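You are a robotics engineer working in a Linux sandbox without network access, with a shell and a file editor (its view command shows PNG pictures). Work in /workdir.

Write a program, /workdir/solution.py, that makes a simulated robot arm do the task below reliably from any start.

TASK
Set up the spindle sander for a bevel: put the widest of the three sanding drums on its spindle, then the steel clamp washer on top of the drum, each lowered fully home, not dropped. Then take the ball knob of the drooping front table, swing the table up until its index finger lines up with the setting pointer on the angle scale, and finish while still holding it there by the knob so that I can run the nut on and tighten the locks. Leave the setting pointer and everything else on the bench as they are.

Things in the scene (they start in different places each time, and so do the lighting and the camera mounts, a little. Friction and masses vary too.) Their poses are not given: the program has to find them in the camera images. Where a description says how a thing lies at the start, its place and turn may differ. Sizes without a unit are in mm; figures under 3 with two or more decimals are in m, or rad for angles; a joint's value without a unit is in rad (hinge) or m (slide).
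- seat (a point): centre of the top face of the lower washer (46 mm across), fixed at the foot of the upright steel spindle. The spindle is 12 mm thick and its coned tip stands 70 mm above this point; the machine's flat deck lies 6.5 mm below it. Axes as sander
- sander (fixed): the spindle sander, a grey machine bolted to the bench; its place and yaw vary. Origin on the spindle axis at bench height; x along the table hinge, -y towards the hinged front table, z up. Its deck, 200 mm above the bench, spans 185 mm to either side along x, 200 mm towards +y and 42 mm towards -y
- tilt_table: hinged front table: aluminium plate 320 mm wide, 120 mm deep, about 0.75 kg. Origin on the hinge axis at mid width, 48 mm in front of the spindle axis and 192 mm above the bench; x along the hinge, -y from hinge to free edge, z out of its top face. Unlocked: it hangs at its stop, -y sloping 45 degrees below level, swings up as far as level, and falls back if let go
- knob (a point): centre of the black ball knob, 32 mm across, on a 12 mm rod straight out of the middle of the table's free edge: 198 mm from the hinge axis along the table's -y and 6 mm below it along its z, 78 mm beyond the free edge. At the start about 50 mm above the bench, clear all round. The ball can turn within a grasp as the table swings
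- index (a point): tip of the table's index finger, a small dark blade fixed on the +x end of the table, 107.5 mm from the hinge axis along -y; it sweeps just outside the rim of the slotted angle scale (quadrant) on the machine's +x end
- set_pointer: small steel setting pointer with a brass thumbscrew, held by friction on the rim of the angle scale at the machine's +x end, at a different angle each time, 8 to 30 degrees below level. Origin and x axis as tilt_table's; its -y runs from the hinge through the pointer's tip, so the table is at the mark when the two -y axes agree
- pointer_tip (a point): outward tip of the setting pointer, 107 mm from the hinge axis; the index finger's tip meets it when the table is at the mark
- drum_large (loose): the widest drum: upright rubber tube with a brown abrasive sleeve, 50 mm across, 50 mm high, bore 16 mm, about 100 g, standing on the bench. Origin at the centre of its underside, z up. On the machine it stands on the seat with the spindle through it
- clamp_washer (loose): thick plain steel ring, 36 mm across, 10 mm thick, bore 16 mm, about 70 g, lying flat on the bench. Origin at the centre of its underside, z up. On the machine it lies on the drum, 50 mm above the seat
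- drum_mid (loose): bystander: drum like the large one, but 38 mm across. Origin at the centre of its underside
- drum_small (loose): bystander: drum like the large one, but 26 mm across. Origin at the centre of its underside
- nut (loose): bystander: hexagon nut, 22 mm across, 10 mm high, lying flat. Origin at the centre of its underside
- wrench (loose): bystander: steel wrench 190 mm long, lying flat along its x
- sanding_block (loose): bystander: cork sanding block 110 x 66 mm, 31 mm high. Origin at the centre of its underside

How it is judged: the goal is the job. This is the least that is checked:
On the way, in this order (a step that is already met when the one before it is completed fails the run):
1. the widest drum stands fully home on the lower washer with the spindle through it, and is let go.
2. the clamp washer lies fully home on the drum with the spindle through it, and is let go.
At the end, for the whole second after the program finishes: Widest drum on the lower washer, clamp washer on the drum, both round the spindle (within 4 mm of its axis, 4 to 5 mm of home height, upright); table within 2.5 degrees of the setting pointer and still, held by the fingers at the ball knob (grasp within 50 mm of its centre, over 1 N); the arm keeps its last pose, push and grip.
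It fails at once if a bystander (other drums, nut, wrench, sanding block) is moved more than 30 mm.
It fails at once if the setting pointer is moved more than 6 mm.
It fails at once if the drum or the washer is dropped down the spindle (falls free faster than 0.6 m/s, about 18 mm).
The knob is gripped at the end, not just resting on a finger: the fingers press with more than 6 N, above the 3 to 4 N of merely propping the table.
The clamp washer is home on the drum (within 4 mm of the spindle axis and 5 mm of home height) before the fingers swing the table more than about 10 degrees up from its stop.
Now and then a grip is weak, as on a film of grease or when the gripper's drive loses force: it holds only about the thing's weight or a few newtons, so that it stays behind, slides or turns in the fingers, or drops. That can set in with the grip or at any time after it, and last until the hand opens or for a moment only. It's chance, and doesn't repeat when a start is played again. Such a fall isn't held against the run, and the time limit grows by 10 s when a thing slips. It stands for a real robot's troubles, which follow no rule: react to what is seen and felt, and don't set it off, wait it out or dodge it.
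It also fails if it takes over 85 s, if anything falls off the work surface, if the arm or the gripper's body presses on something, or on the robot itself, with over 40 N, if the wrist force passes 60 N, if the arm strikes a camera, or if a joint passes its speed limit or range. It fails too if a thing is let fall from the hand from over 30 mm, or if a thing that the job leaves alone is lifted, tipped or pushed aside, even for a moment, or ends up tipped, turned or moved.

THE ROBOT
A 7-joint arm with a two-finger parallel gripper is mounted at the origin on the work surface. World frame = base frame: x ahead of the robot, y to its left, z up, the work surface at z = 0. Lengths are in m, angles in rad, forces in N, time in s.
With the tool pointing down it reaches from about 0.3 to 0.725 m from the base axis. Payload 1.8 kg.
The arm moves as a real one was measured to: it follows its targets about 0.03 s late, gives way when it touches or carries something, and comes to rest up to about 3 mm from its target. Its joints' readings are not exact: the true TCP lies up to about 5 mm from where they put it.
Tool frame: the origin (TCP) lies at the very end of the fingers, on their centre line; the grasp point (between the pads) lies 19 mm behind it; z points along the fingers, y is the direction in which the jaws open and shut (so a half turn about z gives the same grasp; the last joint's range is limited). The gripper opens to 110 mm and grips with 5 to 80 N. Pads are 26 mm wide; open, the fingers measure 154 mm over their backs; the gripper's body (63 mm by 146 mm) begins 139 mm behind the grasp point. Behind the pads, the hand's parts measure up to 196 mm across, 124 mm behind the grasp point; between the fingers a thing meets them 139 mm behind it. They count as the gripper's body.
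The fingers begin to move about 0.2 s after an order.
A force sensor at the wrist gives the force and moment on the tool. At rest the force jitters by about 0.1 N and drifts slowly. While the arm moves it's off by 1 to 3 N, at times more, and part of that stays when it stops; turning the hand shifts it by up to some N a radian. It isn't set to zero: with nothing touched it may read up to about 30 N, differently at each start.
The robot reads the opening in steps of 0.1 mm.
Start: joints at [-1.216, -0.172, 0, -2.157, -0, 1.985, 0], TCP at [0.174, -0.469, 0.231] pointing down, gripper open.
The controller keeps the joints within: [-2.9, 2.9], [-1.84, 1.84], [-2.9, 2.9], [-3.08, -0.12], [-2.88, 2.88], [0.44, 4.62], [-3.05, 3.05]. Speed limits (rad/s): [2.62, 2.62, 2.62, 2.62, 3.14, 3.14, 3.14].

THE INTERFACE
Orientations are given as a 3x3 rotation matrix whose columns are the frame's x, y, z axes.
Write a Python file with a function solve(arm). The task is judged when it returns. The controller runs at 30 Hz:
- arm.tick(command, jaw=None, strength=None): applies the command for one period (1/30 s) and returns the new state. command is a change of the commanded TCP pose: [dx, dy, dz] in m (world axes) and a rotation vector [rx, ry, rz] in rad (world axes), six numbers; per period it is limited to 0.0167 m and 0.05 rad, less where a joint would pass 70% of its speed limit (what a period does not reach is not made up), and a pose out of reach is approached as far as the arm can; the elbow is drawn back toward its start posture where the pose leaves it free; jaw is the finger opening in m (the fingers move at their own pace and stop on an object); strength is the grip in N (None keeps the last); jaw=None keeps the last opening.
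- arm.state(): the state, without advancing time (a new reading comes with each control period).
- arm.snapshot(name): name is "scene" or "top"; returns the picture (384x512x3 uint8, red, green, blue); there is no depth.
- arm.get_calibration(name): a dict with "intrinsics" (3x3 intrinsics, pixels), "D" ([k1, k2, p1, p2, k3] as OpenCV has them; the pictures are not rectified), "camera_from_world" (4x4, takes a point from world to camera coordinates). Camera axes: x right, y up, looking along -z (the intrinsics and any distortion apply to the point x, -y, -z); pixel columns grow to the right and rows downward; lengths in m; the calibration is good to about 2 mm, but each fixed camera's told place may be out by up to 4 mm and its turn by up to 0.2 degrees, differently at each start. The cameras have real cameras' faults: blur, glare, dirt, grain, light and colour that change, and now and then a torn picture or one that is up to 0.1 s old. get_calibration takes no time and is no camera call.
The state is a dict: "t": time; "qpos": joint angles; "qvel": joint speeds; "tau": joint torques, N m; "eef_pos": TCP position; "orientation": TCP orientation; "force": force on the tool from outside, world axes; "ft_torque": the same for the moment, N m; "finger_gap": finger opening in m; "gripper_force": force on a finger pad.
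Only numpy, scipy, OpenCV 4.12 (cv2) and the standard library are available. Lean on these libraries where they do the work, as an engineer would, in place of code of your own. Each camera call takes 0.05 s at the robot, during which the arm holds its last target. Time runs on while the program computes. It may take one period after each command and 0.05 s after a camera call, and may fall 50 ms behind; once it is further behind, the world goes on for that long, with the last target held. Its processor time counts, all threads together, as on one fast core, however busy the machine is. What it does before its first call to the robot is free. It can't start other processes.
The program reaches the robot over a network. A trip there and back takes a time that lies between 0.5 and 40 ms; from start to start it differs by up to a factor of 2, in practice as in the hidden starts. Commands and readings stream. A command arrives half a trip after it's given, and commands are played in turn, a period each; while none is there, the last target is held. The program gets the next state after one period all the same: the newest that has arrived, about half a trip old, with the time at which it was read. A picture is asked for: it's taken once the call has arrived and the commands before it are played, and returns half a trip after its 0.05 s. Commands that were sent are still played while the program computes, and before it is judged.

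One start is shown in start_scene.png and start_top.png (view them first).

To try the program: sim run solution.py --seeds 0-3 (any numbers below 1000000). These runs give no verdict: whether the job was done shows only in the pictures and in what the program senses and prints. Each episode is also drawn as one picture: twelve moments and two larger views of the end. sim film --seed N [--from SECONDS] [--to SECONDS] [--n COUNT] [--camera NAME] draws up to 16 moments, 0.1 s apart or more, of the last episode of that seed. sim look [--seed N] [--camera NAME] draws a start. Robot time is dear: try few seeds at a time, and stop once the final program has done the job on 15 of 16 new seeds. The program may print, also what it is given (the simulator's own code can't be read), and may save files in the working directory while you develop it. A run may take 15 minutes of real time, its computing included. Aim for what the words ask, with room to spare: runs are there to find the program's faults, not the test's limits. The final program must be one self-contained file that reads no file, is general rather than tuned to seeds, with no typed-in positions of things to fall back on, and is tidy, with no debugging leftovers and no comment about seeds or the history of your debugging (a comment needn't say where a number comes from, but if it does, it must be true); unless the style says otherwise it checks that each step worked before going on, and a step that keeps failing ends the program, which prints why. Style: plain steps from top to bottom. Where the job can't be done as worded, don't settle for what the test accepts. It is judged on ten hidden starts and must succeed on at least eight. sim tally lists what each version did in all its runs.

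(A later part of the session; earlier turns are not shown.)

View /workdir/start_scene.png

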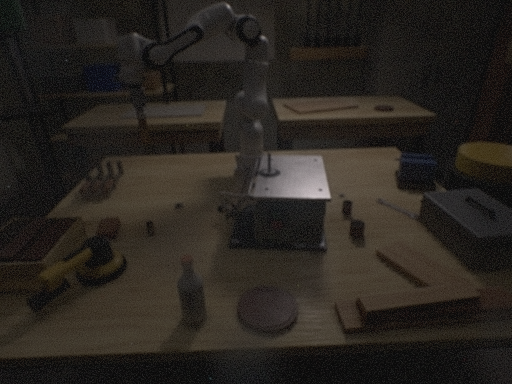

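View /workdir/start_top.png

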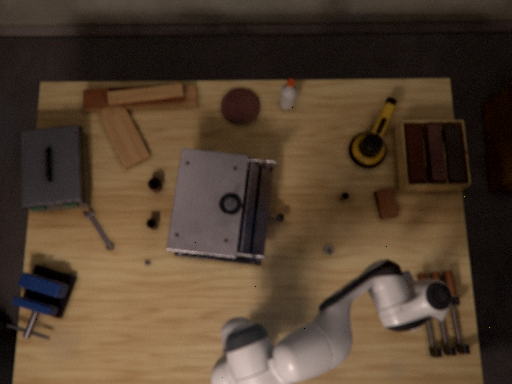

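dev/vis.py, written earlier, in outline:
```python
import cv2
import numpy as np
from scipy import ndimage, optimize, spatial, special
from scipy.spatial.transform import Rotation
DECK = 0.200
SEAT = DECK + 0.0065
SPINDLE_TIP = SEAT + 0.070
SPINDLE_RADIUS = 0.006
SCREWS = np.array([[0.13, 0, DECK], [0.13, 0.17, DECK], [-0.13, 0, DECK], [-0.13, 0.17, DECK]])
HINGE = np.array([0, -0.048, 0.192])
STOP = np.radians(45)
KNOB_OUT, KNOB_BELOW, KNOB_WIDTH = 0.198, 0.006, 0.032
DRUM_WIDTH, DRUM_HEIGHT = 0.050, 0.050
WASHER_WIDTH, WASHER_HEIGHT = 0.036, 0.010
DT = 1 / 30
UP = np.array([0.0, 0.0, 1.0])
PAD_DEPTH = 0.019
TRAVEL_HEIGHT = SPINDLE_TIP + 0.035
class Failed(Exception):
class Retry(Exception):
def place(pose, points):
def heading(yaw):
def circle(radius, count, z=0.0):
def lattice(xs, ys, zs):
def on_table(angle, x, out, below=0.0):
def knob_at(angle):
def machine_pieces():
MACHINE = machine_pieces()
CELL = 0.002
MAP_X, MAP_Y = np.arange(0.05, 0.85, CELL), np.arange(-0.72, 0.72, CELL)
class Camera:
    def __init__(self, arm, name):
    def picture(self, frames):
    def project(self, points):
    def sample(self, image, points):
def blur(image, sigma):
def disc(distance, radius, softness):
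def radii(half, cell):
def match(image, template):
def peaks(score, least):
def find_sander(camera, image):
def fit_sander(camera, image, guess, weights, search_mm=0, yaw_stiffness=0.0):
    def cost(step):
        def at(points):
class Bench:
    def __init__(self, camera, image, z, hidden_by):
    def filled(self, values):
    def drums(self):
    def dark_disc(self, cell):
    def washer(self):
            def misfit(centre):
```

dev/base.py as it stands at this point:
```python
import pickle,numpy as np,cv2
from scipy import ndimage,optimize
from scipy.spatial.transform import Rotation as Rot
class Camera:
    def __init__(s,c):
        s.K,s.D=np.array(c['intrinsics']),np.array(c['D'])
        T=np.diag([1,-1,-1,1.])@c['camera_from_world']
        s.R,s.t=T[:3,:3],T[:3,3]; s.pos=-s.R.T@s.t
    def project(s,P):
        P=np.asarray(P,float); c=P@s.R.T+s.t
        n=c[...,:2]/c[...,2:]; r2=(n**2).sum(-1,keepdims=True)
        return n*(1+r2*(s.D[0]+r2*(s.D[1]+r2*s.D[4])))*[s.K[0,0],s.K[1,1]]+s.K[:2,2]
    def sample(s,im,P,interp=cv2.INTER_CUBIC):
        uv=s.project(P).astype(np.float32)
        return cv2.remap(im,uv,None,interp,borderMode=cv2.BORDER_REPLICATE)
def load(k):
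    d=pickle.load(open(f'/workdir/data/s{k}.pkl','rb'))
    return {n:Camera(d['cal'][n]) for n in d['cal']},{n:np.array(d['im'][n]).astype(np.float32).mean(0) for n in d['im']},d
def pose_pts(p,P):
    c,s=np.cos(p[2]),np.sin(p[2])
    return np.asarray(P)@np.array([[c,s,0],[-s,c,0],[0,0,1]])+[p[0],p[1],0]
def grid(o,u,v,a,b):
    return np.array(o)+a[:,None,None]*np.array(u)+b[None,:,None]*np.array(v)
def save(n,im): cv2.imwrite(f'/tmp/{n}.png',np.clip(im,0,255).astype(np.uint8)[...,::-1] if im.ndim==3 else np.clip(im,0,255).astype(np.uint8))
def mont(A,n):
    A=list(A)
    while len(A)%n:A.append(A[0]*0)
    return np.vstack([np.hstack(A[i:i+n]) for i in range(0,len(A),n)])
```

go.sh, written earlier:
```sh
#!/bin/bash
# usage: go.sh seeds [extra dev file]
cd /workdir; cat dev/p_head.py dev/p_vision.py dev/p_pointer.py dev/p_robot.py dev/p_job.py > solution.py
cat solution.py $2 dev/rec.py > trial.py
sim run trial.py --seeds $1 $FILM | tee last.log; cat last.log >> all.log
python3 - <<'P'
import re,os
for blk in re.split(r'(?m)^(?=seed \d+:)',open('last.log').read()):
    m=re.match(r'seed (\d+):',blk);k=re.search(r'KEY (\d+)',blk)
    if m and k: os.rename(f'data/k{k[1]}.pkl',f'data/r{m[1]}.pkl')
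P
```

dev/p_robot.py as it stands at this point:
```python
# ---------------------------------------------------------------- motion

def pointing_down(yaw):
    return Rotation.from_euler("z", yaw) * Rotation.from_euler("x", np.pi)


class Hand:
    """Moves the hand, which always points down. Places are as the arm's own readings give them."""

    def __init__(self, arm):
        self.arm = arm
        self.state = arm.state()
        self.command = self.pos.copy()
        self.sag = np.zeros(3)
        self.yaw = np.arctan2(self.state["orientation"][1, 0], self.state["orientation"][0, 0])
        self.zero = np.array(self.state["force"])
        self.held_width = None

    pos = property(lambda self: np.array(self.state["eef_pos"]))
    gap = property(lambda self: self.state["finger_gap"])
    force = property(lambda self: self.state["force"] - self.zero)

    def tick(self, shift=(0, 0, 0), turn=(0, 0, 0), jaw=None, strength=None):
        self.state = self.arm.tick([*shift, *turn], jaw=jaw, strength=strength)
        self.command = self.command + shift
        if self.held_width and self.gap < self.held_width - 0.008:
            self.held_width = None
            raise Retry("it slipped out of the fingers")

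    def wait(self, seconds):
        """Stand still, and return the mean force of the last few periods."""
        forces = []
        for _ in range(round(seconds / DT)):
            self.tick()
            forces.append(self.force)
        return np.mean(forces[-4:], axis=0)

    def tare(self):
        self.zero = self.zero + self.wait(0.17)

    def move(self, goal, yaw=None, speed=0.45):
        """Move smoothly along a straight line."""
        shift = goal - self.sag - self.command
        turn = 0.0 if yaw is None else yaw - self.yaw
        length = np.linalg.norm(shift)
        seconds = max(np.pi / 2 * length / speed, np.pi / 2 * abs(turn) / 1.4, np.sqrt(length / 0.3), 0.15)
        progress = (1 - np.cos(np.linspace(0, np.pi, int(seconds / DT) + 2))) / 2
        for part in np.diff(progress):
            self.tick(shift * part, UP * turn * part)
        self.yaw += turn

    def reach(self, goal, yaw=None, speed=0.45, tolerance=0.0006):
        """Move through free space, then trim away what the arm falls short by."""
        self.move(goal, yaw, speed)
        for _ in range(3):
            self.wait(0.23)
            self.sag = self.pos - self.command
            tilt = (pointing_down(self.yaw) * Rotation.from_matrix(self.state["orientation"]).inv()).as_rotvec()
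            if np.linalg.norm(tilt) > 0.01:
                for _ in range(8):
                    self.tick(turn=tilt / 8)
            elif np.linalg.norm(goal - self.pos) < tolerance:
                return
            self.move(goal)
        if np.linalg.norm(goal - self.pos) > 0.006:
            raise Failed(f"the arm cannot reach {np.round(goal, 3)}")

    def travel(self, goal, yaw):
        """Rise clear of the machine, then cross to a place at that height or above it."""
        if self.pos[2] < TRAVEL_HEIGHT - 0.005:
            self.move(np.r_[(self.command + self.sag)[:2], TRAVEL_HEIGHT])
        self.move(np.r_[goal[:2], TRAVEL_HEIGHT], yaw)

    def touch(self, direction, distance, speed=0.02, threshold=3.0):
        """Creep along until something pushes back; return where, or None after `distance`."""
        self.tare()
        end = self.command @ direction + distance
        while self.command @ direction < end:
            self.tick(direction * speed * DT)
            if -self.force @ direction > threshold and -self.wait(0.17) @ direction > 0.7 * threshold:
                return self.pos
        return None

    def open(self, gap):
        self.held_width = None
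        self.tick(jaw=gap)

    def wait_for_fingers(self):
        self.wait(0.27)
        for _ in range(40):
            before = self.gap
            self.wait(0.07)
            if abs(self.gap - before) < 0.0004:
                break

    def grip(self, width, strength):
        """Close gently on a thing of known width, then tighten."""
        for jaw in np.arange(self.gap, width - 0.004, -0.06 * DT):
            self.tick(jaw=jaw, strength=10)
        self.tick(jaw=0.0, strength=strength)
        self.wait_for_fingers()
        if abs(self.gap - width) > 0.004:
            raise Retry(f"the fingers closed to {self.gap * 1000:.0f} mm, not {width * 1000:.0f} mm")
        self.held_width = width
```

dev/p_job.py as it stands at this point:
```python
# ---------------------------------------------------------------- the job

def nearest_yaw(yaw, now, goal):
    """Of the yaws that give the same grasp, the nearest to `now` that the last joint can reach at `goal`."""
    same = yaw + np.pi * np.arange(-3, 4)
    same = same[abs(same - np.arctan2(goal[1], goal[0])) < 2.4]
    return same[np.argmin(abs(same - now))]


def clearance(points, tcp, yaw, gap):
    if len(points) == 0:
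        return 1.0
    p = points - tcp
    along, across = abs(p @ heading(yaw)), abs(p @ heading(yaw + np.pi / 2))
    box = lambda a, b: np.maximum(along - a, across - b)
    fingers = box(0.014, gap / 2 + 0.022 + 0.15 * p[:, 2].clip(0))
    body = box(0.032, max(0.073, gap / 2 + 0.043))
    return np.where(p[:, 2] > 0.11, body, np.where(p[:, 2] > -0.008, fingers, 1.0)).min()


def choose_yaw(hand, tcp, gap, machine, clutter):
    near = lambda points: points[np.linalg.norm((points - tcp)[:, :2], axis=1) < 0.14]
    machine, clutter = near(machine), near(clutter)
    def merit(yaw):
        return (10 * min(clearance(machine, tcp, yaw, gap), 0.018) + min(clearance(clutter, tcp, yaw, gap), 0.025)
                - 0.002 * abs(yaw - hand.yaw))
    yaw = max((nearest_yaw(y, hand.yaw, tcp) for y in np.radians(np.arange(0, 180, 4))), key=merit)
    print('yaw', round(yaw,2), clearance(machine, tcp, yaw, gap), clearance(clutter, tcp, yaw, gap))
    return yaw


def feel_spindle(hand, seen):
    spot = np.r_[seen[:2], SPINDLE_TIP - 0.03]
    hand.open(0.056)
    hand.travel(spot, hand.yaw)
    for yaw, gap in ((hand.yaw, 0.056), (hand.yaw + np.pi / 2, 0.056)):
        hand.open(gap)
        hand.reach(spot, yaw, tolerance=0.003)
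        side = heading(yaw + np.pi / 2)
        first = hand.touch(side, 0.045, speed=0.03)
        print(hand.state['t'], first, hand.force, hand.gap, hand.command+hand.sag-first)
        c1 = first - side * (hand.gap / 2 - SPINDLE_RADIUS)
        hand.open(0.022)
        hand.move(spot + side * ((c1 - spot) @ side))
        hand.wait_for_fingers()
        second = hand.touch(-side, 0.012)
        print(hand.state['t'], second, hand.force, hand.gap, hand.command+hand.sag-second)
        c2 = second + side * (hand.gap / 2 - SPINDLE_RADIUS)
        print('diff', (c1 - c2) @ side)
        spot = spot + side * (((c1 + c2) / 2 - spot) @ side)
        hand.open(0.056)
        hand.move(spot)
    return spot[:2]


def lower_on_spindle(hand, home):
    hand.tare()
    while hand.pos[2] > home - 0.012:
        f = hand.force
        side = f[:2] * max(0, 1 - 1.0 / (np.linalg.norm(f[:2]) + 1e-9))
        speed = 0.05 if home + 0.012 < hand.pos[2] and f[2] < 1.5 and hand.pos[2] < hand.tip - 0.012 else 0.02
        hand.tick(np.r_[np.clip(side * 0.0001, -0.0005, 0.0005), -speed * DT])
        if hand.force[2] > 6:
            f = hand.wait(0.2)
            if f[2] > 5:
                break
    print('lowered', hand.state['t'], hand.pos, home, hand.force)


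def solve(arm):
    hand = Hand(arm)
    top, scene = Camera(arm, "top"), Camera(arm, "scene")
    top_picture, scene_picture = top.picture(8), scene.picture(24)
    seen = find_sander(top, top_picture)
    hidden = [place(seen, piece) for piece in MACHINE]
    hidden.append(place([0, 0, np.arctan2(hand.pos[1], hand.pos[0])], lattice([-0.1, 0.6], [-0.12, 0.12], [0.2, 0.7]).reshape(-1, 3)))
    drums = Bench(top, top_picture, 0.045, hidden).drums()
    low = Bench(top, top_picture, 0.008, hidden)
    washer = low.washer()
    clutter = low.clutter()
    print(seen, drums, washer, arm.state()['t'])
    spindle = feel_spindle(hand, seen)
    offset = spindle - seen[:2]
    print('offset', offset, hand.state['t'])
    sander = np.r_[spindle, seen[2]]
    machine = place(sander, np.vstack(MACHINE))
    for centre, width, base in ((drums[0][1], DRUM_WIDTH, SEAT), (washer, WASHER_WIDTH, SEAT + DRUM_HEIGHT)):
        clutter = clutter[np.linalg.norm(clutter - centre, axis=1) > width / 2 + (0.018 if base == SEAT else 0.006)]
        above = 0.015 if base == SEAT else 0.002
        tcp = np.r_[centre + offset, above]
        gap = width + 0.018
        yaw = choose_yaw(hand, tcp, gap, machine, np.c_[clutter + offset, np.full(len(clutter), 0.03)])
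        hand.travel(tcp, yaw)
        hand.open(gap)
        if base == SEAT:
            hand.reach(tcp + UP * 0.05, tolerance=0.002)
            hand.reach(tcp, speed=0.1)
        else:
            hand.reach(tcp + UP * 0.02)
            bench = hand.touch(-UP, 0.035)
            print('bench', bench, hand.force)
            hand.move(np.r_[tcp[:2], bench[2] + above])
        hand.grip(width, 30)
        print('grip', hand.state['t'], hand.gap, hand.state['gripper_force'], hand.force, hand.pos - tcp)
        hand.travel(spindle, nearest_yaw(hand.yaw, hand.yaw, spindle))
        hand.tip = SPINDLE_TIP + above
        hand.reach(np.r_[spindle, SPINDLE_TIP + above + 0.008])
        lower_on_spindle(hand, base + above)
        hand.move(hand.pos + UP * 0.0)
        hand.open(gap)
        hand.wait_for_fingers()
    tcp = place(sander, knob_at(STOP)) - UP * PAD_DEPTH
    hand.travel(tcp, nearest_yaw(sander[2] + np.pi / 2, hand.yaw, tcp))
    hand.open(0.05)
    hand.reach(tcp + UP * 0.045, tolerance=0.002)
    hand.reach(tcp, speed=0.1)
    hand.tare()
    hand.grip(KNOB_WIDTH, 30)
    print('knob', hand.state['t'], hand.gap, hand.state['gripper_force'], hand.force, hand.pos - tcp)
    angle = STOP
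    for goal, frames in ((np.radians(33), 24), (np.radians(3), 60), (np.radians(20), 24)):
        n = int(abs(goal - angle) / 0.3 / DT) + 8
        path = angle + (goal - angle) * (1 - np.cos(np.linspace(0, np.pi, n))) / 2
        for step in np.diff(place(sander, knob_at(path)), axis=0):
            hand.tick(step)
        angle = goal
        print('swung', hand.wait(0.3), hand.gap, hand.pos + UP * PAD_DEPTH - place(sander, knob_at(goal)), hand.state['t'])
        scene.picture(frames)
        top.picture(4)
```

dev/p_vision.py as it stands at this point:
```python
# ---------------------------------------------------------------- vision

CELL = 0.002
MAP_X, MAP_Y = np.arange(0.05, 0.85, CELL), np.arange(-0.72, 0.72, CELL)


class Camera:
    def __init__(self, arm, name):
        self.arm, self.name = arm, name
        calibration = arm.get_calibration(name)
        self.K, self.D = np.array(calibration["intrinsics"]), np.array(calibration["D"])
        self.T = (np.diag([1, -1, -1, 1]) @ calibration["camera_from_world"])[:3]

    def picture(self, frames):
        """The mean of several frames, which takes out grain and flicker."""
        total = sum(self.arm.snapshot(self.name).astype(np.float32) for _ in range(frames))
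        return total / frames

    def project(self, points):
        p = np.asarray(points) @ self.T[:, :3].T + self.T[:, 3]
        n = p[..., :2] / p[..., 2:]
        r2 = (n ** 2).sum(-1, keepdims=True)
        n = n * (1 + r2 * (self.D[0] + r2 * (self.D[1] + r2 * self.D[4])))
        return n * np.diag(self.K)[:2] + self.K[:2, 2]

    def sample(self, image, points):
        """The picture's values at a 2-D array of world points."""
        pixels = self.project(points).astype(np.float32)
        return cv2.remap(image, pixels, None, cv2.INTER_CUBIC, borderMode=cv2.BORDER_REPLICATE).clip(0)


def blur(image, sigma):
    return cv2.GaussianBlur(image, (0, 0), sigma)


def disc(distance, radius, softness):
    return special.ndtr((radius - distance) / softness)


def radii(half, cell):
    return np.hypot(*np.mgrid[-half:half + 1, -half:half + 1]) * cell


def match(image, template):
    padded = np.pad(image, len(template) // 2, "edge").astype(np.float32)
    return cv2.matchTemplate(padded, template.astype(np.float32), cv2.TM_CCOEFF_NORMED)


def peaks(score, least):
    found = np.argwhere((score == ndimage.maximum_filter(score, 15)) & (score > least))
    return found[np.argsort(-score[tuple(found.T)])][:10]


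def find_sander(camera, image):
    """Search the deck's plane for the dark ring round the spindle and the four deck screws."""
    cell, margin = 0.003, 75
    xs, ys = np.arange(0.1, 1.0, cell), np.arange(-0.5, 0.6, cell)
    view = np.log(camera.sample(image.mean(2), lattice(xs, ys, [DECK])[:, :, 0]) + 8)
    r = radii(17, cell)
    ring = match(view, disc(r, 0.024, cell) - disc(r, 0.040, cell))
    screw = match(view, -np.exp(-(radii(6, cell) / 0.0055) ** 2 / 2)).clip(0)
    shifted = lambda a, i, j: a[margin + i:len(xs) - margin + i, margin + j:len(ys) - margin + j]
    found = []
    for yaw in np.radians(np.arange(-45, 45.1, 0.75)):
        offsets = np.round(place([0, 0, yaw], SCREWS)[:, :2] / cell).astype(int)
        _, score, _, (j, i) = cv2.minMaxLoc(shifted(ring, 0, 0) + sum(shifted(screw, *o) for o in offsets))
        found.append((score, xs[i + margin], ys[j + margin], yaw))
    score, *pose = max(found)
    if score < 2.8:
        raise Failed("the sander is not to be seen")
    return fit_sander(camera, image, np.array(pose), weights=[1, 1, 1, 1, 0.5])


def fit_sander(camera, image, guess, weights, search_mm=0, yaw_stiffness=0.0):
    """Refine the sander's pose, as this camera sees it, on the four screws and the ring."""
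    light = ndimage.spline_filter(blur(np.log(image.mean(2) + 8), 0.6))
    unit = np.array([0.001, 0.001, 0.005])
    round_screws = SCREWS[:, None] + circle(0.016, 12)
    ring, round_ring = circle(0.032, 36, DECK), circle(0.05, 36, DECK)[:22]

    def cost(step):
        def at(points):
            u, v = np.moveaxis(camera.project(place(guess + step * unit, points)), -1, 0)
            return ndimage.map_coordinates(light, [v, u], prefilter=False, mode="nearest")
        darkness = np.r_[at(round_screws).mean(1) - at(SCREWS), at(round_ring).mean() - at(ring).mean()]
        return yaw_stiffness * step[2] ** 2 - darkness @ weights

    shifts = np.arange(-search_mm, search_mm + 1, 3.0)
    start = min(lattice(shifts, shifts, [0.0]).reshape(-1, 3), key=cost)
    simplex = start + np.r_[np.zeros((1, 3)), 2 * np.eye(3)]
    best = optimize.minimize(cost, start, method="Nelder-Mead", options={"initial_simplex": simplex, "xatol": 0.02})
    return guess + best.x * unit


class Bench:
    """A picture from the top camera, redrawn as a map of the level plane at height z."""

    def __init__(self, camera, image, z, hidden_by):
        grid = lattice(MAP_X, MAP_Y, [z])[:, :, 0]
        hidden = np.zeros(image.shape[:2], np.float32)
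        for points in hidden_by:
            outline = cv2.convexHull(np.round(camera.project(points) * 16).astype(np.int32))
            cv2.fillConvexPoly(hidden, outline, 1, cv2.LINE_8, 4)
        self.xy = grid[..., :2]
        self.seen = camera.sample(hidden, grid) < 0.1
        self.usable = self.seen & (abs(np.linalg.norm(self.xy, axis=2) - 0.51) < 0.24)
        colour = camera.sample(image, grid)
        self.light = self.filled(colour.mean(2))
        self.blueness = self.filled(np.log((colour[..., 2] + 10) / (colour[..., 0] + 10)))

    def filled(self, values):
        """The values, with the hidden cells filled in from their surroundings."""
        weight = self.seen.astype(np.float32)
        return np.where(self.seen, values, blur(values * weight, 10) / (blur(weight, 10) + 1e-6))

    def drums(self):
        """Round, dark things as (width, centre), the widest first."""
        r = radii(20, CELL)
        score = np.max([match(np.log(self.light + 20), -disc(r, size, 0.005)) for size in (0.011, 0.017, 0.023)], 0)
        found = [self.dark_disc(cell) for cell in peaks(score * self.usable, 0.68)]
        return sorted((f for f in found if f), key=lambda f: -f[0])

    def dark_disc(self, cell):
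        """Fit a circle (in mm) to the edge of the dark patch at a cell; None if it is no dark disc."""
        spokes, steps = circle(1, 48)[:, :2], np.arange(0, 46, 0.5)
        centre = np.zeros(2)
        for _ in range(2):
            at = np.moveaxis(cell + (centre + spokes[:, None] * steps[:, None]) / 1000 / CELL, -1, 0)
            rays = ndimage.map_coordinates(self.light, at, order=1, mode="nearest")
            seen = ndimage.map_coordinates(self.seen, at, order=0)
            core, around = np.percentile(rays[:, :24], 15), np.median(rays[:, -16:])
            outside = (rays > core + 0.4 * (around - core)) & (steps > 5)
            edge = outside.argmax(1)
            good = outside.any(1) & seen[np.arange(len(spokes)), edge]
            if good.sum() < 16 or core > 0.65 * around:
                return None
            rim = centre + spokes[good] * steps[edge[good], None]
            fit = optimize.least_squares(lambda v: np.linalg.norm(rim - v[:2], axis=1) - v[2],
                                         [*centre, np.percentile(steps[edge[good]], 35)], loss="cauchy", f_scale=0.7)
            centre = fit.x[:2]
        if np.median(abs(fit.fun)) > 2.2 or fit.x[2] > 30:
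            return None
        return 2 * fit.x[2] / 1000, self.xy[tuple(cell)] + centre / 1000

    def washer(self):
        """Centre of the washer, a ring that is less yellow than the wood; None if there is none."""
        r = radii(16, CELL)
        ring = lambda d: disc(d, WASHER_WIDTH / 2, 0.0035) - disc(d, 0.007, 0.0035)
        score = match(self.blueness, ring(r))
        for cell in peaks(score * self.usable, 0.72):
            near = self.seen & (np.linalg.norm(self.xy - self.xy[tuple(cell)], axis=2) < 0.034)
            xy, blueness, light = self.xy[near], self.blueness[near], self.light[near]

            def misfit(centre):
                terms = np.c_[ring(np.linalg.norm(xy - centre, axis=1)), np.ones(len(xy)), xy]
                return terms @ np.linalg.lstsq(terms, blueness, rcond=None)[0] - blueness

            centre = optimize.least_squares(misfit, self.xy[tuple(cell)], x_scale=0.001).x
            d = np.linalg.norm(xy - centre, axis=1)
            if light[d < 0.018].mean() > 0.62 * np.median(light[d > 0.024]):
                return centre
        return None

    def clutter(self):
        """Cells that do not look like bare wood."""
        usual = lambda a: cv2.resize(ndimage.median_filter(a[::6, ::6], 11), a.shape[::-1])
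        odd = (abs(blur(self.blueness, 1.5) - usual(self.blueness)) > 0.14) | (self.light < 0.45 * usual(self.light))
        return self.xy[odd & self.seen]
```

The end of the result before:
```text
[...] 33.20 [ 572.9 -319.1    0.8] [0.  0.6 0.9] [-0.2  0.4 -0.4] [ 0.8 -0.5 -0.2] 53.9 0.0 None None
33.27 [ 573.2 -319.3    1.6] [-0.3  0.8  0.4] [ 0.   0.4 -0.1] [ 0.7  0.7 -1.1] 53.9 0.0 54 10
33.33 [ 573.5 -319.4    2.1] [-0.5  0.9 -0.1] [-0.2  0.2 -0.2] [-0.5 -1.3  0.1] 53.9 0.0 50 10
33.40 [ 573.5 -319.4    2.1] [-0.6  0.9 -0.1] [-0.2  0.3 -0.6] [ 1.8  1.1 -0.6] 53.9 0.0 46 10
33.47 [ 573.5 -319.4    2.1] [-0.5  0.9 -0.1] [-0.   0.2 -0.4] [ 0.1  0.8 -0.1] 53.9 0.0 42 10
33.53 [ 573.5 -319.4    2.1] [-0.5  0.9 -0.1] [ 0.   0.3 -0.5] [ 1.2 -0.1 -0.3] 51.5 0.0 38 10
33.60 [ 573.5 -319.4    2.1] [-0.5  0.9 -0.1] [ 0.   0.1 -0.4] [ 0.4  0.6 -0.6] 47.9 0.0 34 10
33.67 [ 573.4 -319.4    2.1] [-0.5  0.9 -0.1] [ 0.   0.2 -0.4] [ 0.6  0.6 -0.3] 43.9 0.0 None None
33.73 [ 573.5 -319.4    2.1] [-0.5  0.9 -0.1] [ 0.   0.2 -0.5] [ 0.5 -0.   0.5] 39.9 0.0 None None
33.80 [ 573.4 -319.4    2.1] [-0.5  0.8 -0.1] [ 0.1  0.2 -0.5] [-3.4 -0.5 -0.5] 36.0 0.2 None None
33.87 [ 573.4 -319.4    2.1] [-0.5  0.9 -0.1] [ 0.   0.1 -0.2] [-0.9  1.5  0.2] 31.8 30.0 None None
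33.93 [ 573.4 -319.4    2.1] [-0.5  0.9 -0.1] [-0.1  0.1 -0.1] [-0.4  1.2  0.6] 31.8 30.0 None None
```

```bash
cd /workdir/dev; python3 - <<'E'
s=open('p_robot.py').read()
s=s.replace("if abs(self.gap - width) > 0.004:","if not -0.007 < self.gap - width < 0.003:").replace("self.held_width = width","self.held_width = self.gap")
open('p_robot.py','w').write(s)
s=open('p_job.py').read()
a=s.index("    for yaw, gap in ((hand.yaw");b=s.index("    return spot[:2]")
s=s[:a]+'''    hand.move(spot, speed=0.2)
    for turn in (0, np.pi / 2):
        hand.move(spot, hand.yaw + turn)
        hand.wait(0.1)
        side = heading(hand.yaw + np.pi / 2)
        touched = hand.touch(side, 0.045, speed=0.03)
        reach = hand.gap / 2 - SPINDLE_RADIUS + 0.00023 * (-hand.force @ side)
        spot = spot + side * ((touched - spot) @ side - reach)
        hand.move(spot)
'''+s[b:]
open('p_job.py','w').write(s)
s=open('p_vision.py').read()
s=s.replace("np.median(abs(fit.fun)) > 2.2","np.median(abs(fit.fun)) > 3.5")
open('p_vision.py','w').write(s)
E
FILM=--film ./go.sh 4-6
```

```text
seed 4: ran (56.44 s, 0.44 s of it while the program computed)
  peaks (forces smoothed over 0.04 s; joint_speed as a share of its limit): {'wrist_N': 6.79, 'joint_speed': 0.44}
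  printed:
    [ 0.56975775  0.12684186 -0.17087928] [(np.float64(0.05267629720787666), array([ 0.43160424, -0.28602541])), (np.float64(0.0342228764065067), array([0.59505668, 0.37946393])), (np.float64(0.03170946157661826), array([0.37397629, 0.51883671])), (np.float64(0.02530047937969224), array([0.44033207, 0.49370373])), (np.float64(0.01951031873501283), array([0.36891073, 0.43678949]))] [ 0.44194787 -0.44919518] 2.125
    offset [ 0.00328425 -0.00528014] 10.9583
    yaw -0.21 1.0 0.02496909030361799
    grip 16.7917 0.04756 29.998041126746102 [-0.77514478 -0.18887806 -0.09610008] [ 0.00026466 -0.00047355 -0.00020735]
    lowered 23.7917 [0.57499131 0.12096381 0.22121419] 0.22150000000000003 [-1.02129318 -0.86550309  7.36643137]
    yaw -0.84 1.0 0.026762802514280336
    bench [ 4.44703995e-01 -4.53746500e-01  8.01767827e-05] [-0.81520781  0.78918072  4.04097008]
    grip 31.7917 0.03161 30.000220819492824 [-0.14516175 -0.32642017  0.67189271] [-4.16505347e-06 -2.04589244e-04  3.60471447e-04]
    lowered 38.2917 [0.57301154 0.12178429 0.25842927] 0.2585 [-1.28129539 -0.26764437  7.51440202]
    knob 43.8583 0.027985 30.003984812647104 [-0.55918995 -0.10353734 -1.12340036] [-0.00054523  0.000294   -0.00061417]
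    swung [-0.16447909  1.14529074 -3.08148429] 0.027985 [-0.00034763  0.00127228 -0.00198198] 45.0583
    swung [-0.67339584 -0.09762582 -3.53266815] 0.027985 [-0.00043322  0.00069313 -0.00297564] 48.8
    swung [-0.05743324  0.77401614 -1.53042691] 0.027985 [-0.0005645   0.00061916 -0.00101376] 53.6667
    KEY 15452
seed 5: ran (54.2 s, 0.22 s of it while the program computed)
  peaks (forces smoothed over 0.04 s; joint_speed as a share of its limit): {'wrist_N': 6.33, 'joint_speed': 0.54}
  printed:
    [ 0.52404536  0.00804267 -0.08907362] [(np.float64(0.05313778370064159), array([0.5335005 , 0.32224177])), (np.float64(0.03569909248995483), array([ 0.46000888, -0.34228167])), (np.float64(0.031332502921788116), array([ 0.51510135, -0.36646773])), (np.float64(0.027466614603502176), array([0.54226372, 0.40451779]))] [ 0.52357725 -0.37444394] 1.9
    offset [ 0.00312475 -0.00258501] 10.2333
    yaw 0.49 0.024403893428512582 0.0275290320361112
    grip 15.1667 0.04669 29.99987580814473 [-0.32148394  0.36405191  0.16726464] [-0.00017884  0.00071626 -0.00030214]
    lowered 21.7333 [0.52319115 0.00308637 0.22095645] 0.22150000000000003 [-2.29710213 -0.65235463  6.96040811]
    yaw 0.07 1.0 0.025212792114681304
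    bench [ 5.26167277e-01 -3.76602944e-01  1.99976008e-04] [-1.14965232  0.45781891  3.21762057]
    grip 28.9667 0.03161 30.000083183404058 [-0.17339222 -0.25387084  0.63385168] [ 0.000157   -0.0003094   0.00025875]
    lowered 34.7 [0.5267962  0.00559807 0.25831818] 0.2585 [-1.42093144  0.1024801   5.34400083]
    knob 41.6333 0.027985 30.000016428530216 [-0.10224752 -0.05659022 -1.50089812] [-0.00077535  0.0005044  -0.00025093]
    swung [-0.23465273  1.13227025 -3.62261134] 0.027985 [-0.00065563  0.00163427 -0.00182044] 42.8333
    swung [-0.44832469  0.22723013 -4.0765819 ] 0.027985 [-0.00072641  0.00077799 -0.00277031] 46.5667
    swung [ 0.51763203  0.70952987 -2.33989859] 0.027985 [-0.00084236  0.00085618 -0.00078064] 51.425
    KEY 08254
seed 6: ran (54.11 s, 0.39 s of it while the program computed)
  peaks (forces smoothed over 0.04 s; joint_speed as a share of its limit): {'wrist_N': 6.5, 'joint_speed': 0.56}
  printed:
    [ 0.52767156 -0.01434954 -0.05113365] [(np.float64(0.04883403451490347), array([0.40265667, 0.45904861])), (np.float64(0.035999833196164066), array([0.57768043, 0.38488467])), (np.float64(0.023266983804444093), array([ 0.44178077, -0.37644231]))] [ 0.57057775 -0.31629517] 2.0917
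    offset [ 0.00255509 -0.0028329 ] 10.3917
    yaw 0.35 1.0 0.012405859571759097
    grip 15.9583 0.047850000000000004 29.99915296650215 [-0.06499283  0.6623076  -0.15589421] [-0.00015904  0.00071677 -0.00012861]
    lowered 22.8917 [ 0.52859569 -0.01663402  0.2211695 ] 0.22150000000000003 [-1.91509742  0.18180881  6.44529427]
    yaw 0.35 0.05530480017786716 0.09751912817118707
    bench [ 5.72505484e-01 -3.18714160e-01  2.22878702e-04] [-1.33118064  0.50793922  3.01686586]
    grip 29.8917 0.031755 29.999902622262347 [-0.18357965 -0.09469455  0.2999031 ] [ 0.00020891 -0.00011796  0.00027569]
    lowered 35.5917 [ 0.53103125 -0.01635865  0.25820405] 0.2585 [-0.84531555  0.26459439  7.02434532]
    knob 41.4583 0.027985 30.019733179360628 [-1.30166578 -0.15519958 -0.91769022] [-0.00122785  0.000264   -0.00068995]
    swung [-1.25302943  1.2908465  -3.51812104] 0.027985 [-0.00120596  0.00147481 -0.00234327] 42.6583
    swung [-1.84949237  0.49554397 -4.06752502] 0.027985 [-0.00135149  0.00051937 -0.00332776] 46.4167
    swung [-0.78098565  0.67981803 -2.54957925] 0.027985 [-0.00143334  0.00076401 -0.00152072] 51.325
    KEY 11961
seed 4 drawn, picture: /workdir/pics/film_19_4.png
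seed 5 drawn, picture: /workdir/pics/film_19_5.png
seed 6 drawn, picture: /workdir/pics/film_19_6.png
3 run
```

```bash
cd /workdir/dev; cat > mk.sh <<'E'
cat p_head.py p_vision.py p_pointer.py > vis.py
E
sh mk.sh; cat > dv.py <<'E'
from vis import *
import pickle,time,sys
from base import save,mont
np.set_printoptions(precision=3,suppress=True,linewidth=200)
class A:
    def __init__(s,d):s.d=d
    def get_calibration(s,n):return s.d['cal'][n]
def run(k):
    d=pickle.load(open(f'/workdir/data/r{k}.pkl','rb'));top,scene=Camera(A(d),'top'),Camera(A(d),'scene')
    P={n:[(p[3]/np.float32(p[2])).astype(np.float32) for p in d['pics'] if p[0]==n] for n in ('top','scene')}
    seen=find_sander(top,P['top'][0]); q=fit_sander(scene,P['scene'][0],seen,[1,1,0,.5,.2],21,.005)
    return d,top,scene,P,seen,q
def rect(scene,im,q,x=.175,h=.0004,y=(-.17,-.03),z=(-.03,.11)):
    G=place(q,HINGE+lattice([x],np.arange(*y,h),-np.arange(*z,h))[0].transpose(1,0,2))
    R=scene.sample(im,G); return R/R.mean((0,1))*[140,120,100]
E
cat > t7.py <<'E'
from dv import *
out=[]
for k in sys.argv[1:]:
    d,top,scene,P,seen,q=run(k)
    out+=[rect(scene,im,q,h=.0003) for im in P['scene']]
save('A',mont(out,4))
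E
python3 t7.py 4 5 6
```

View /tmp/A.png

View /workdir/pics/film_19_5.png

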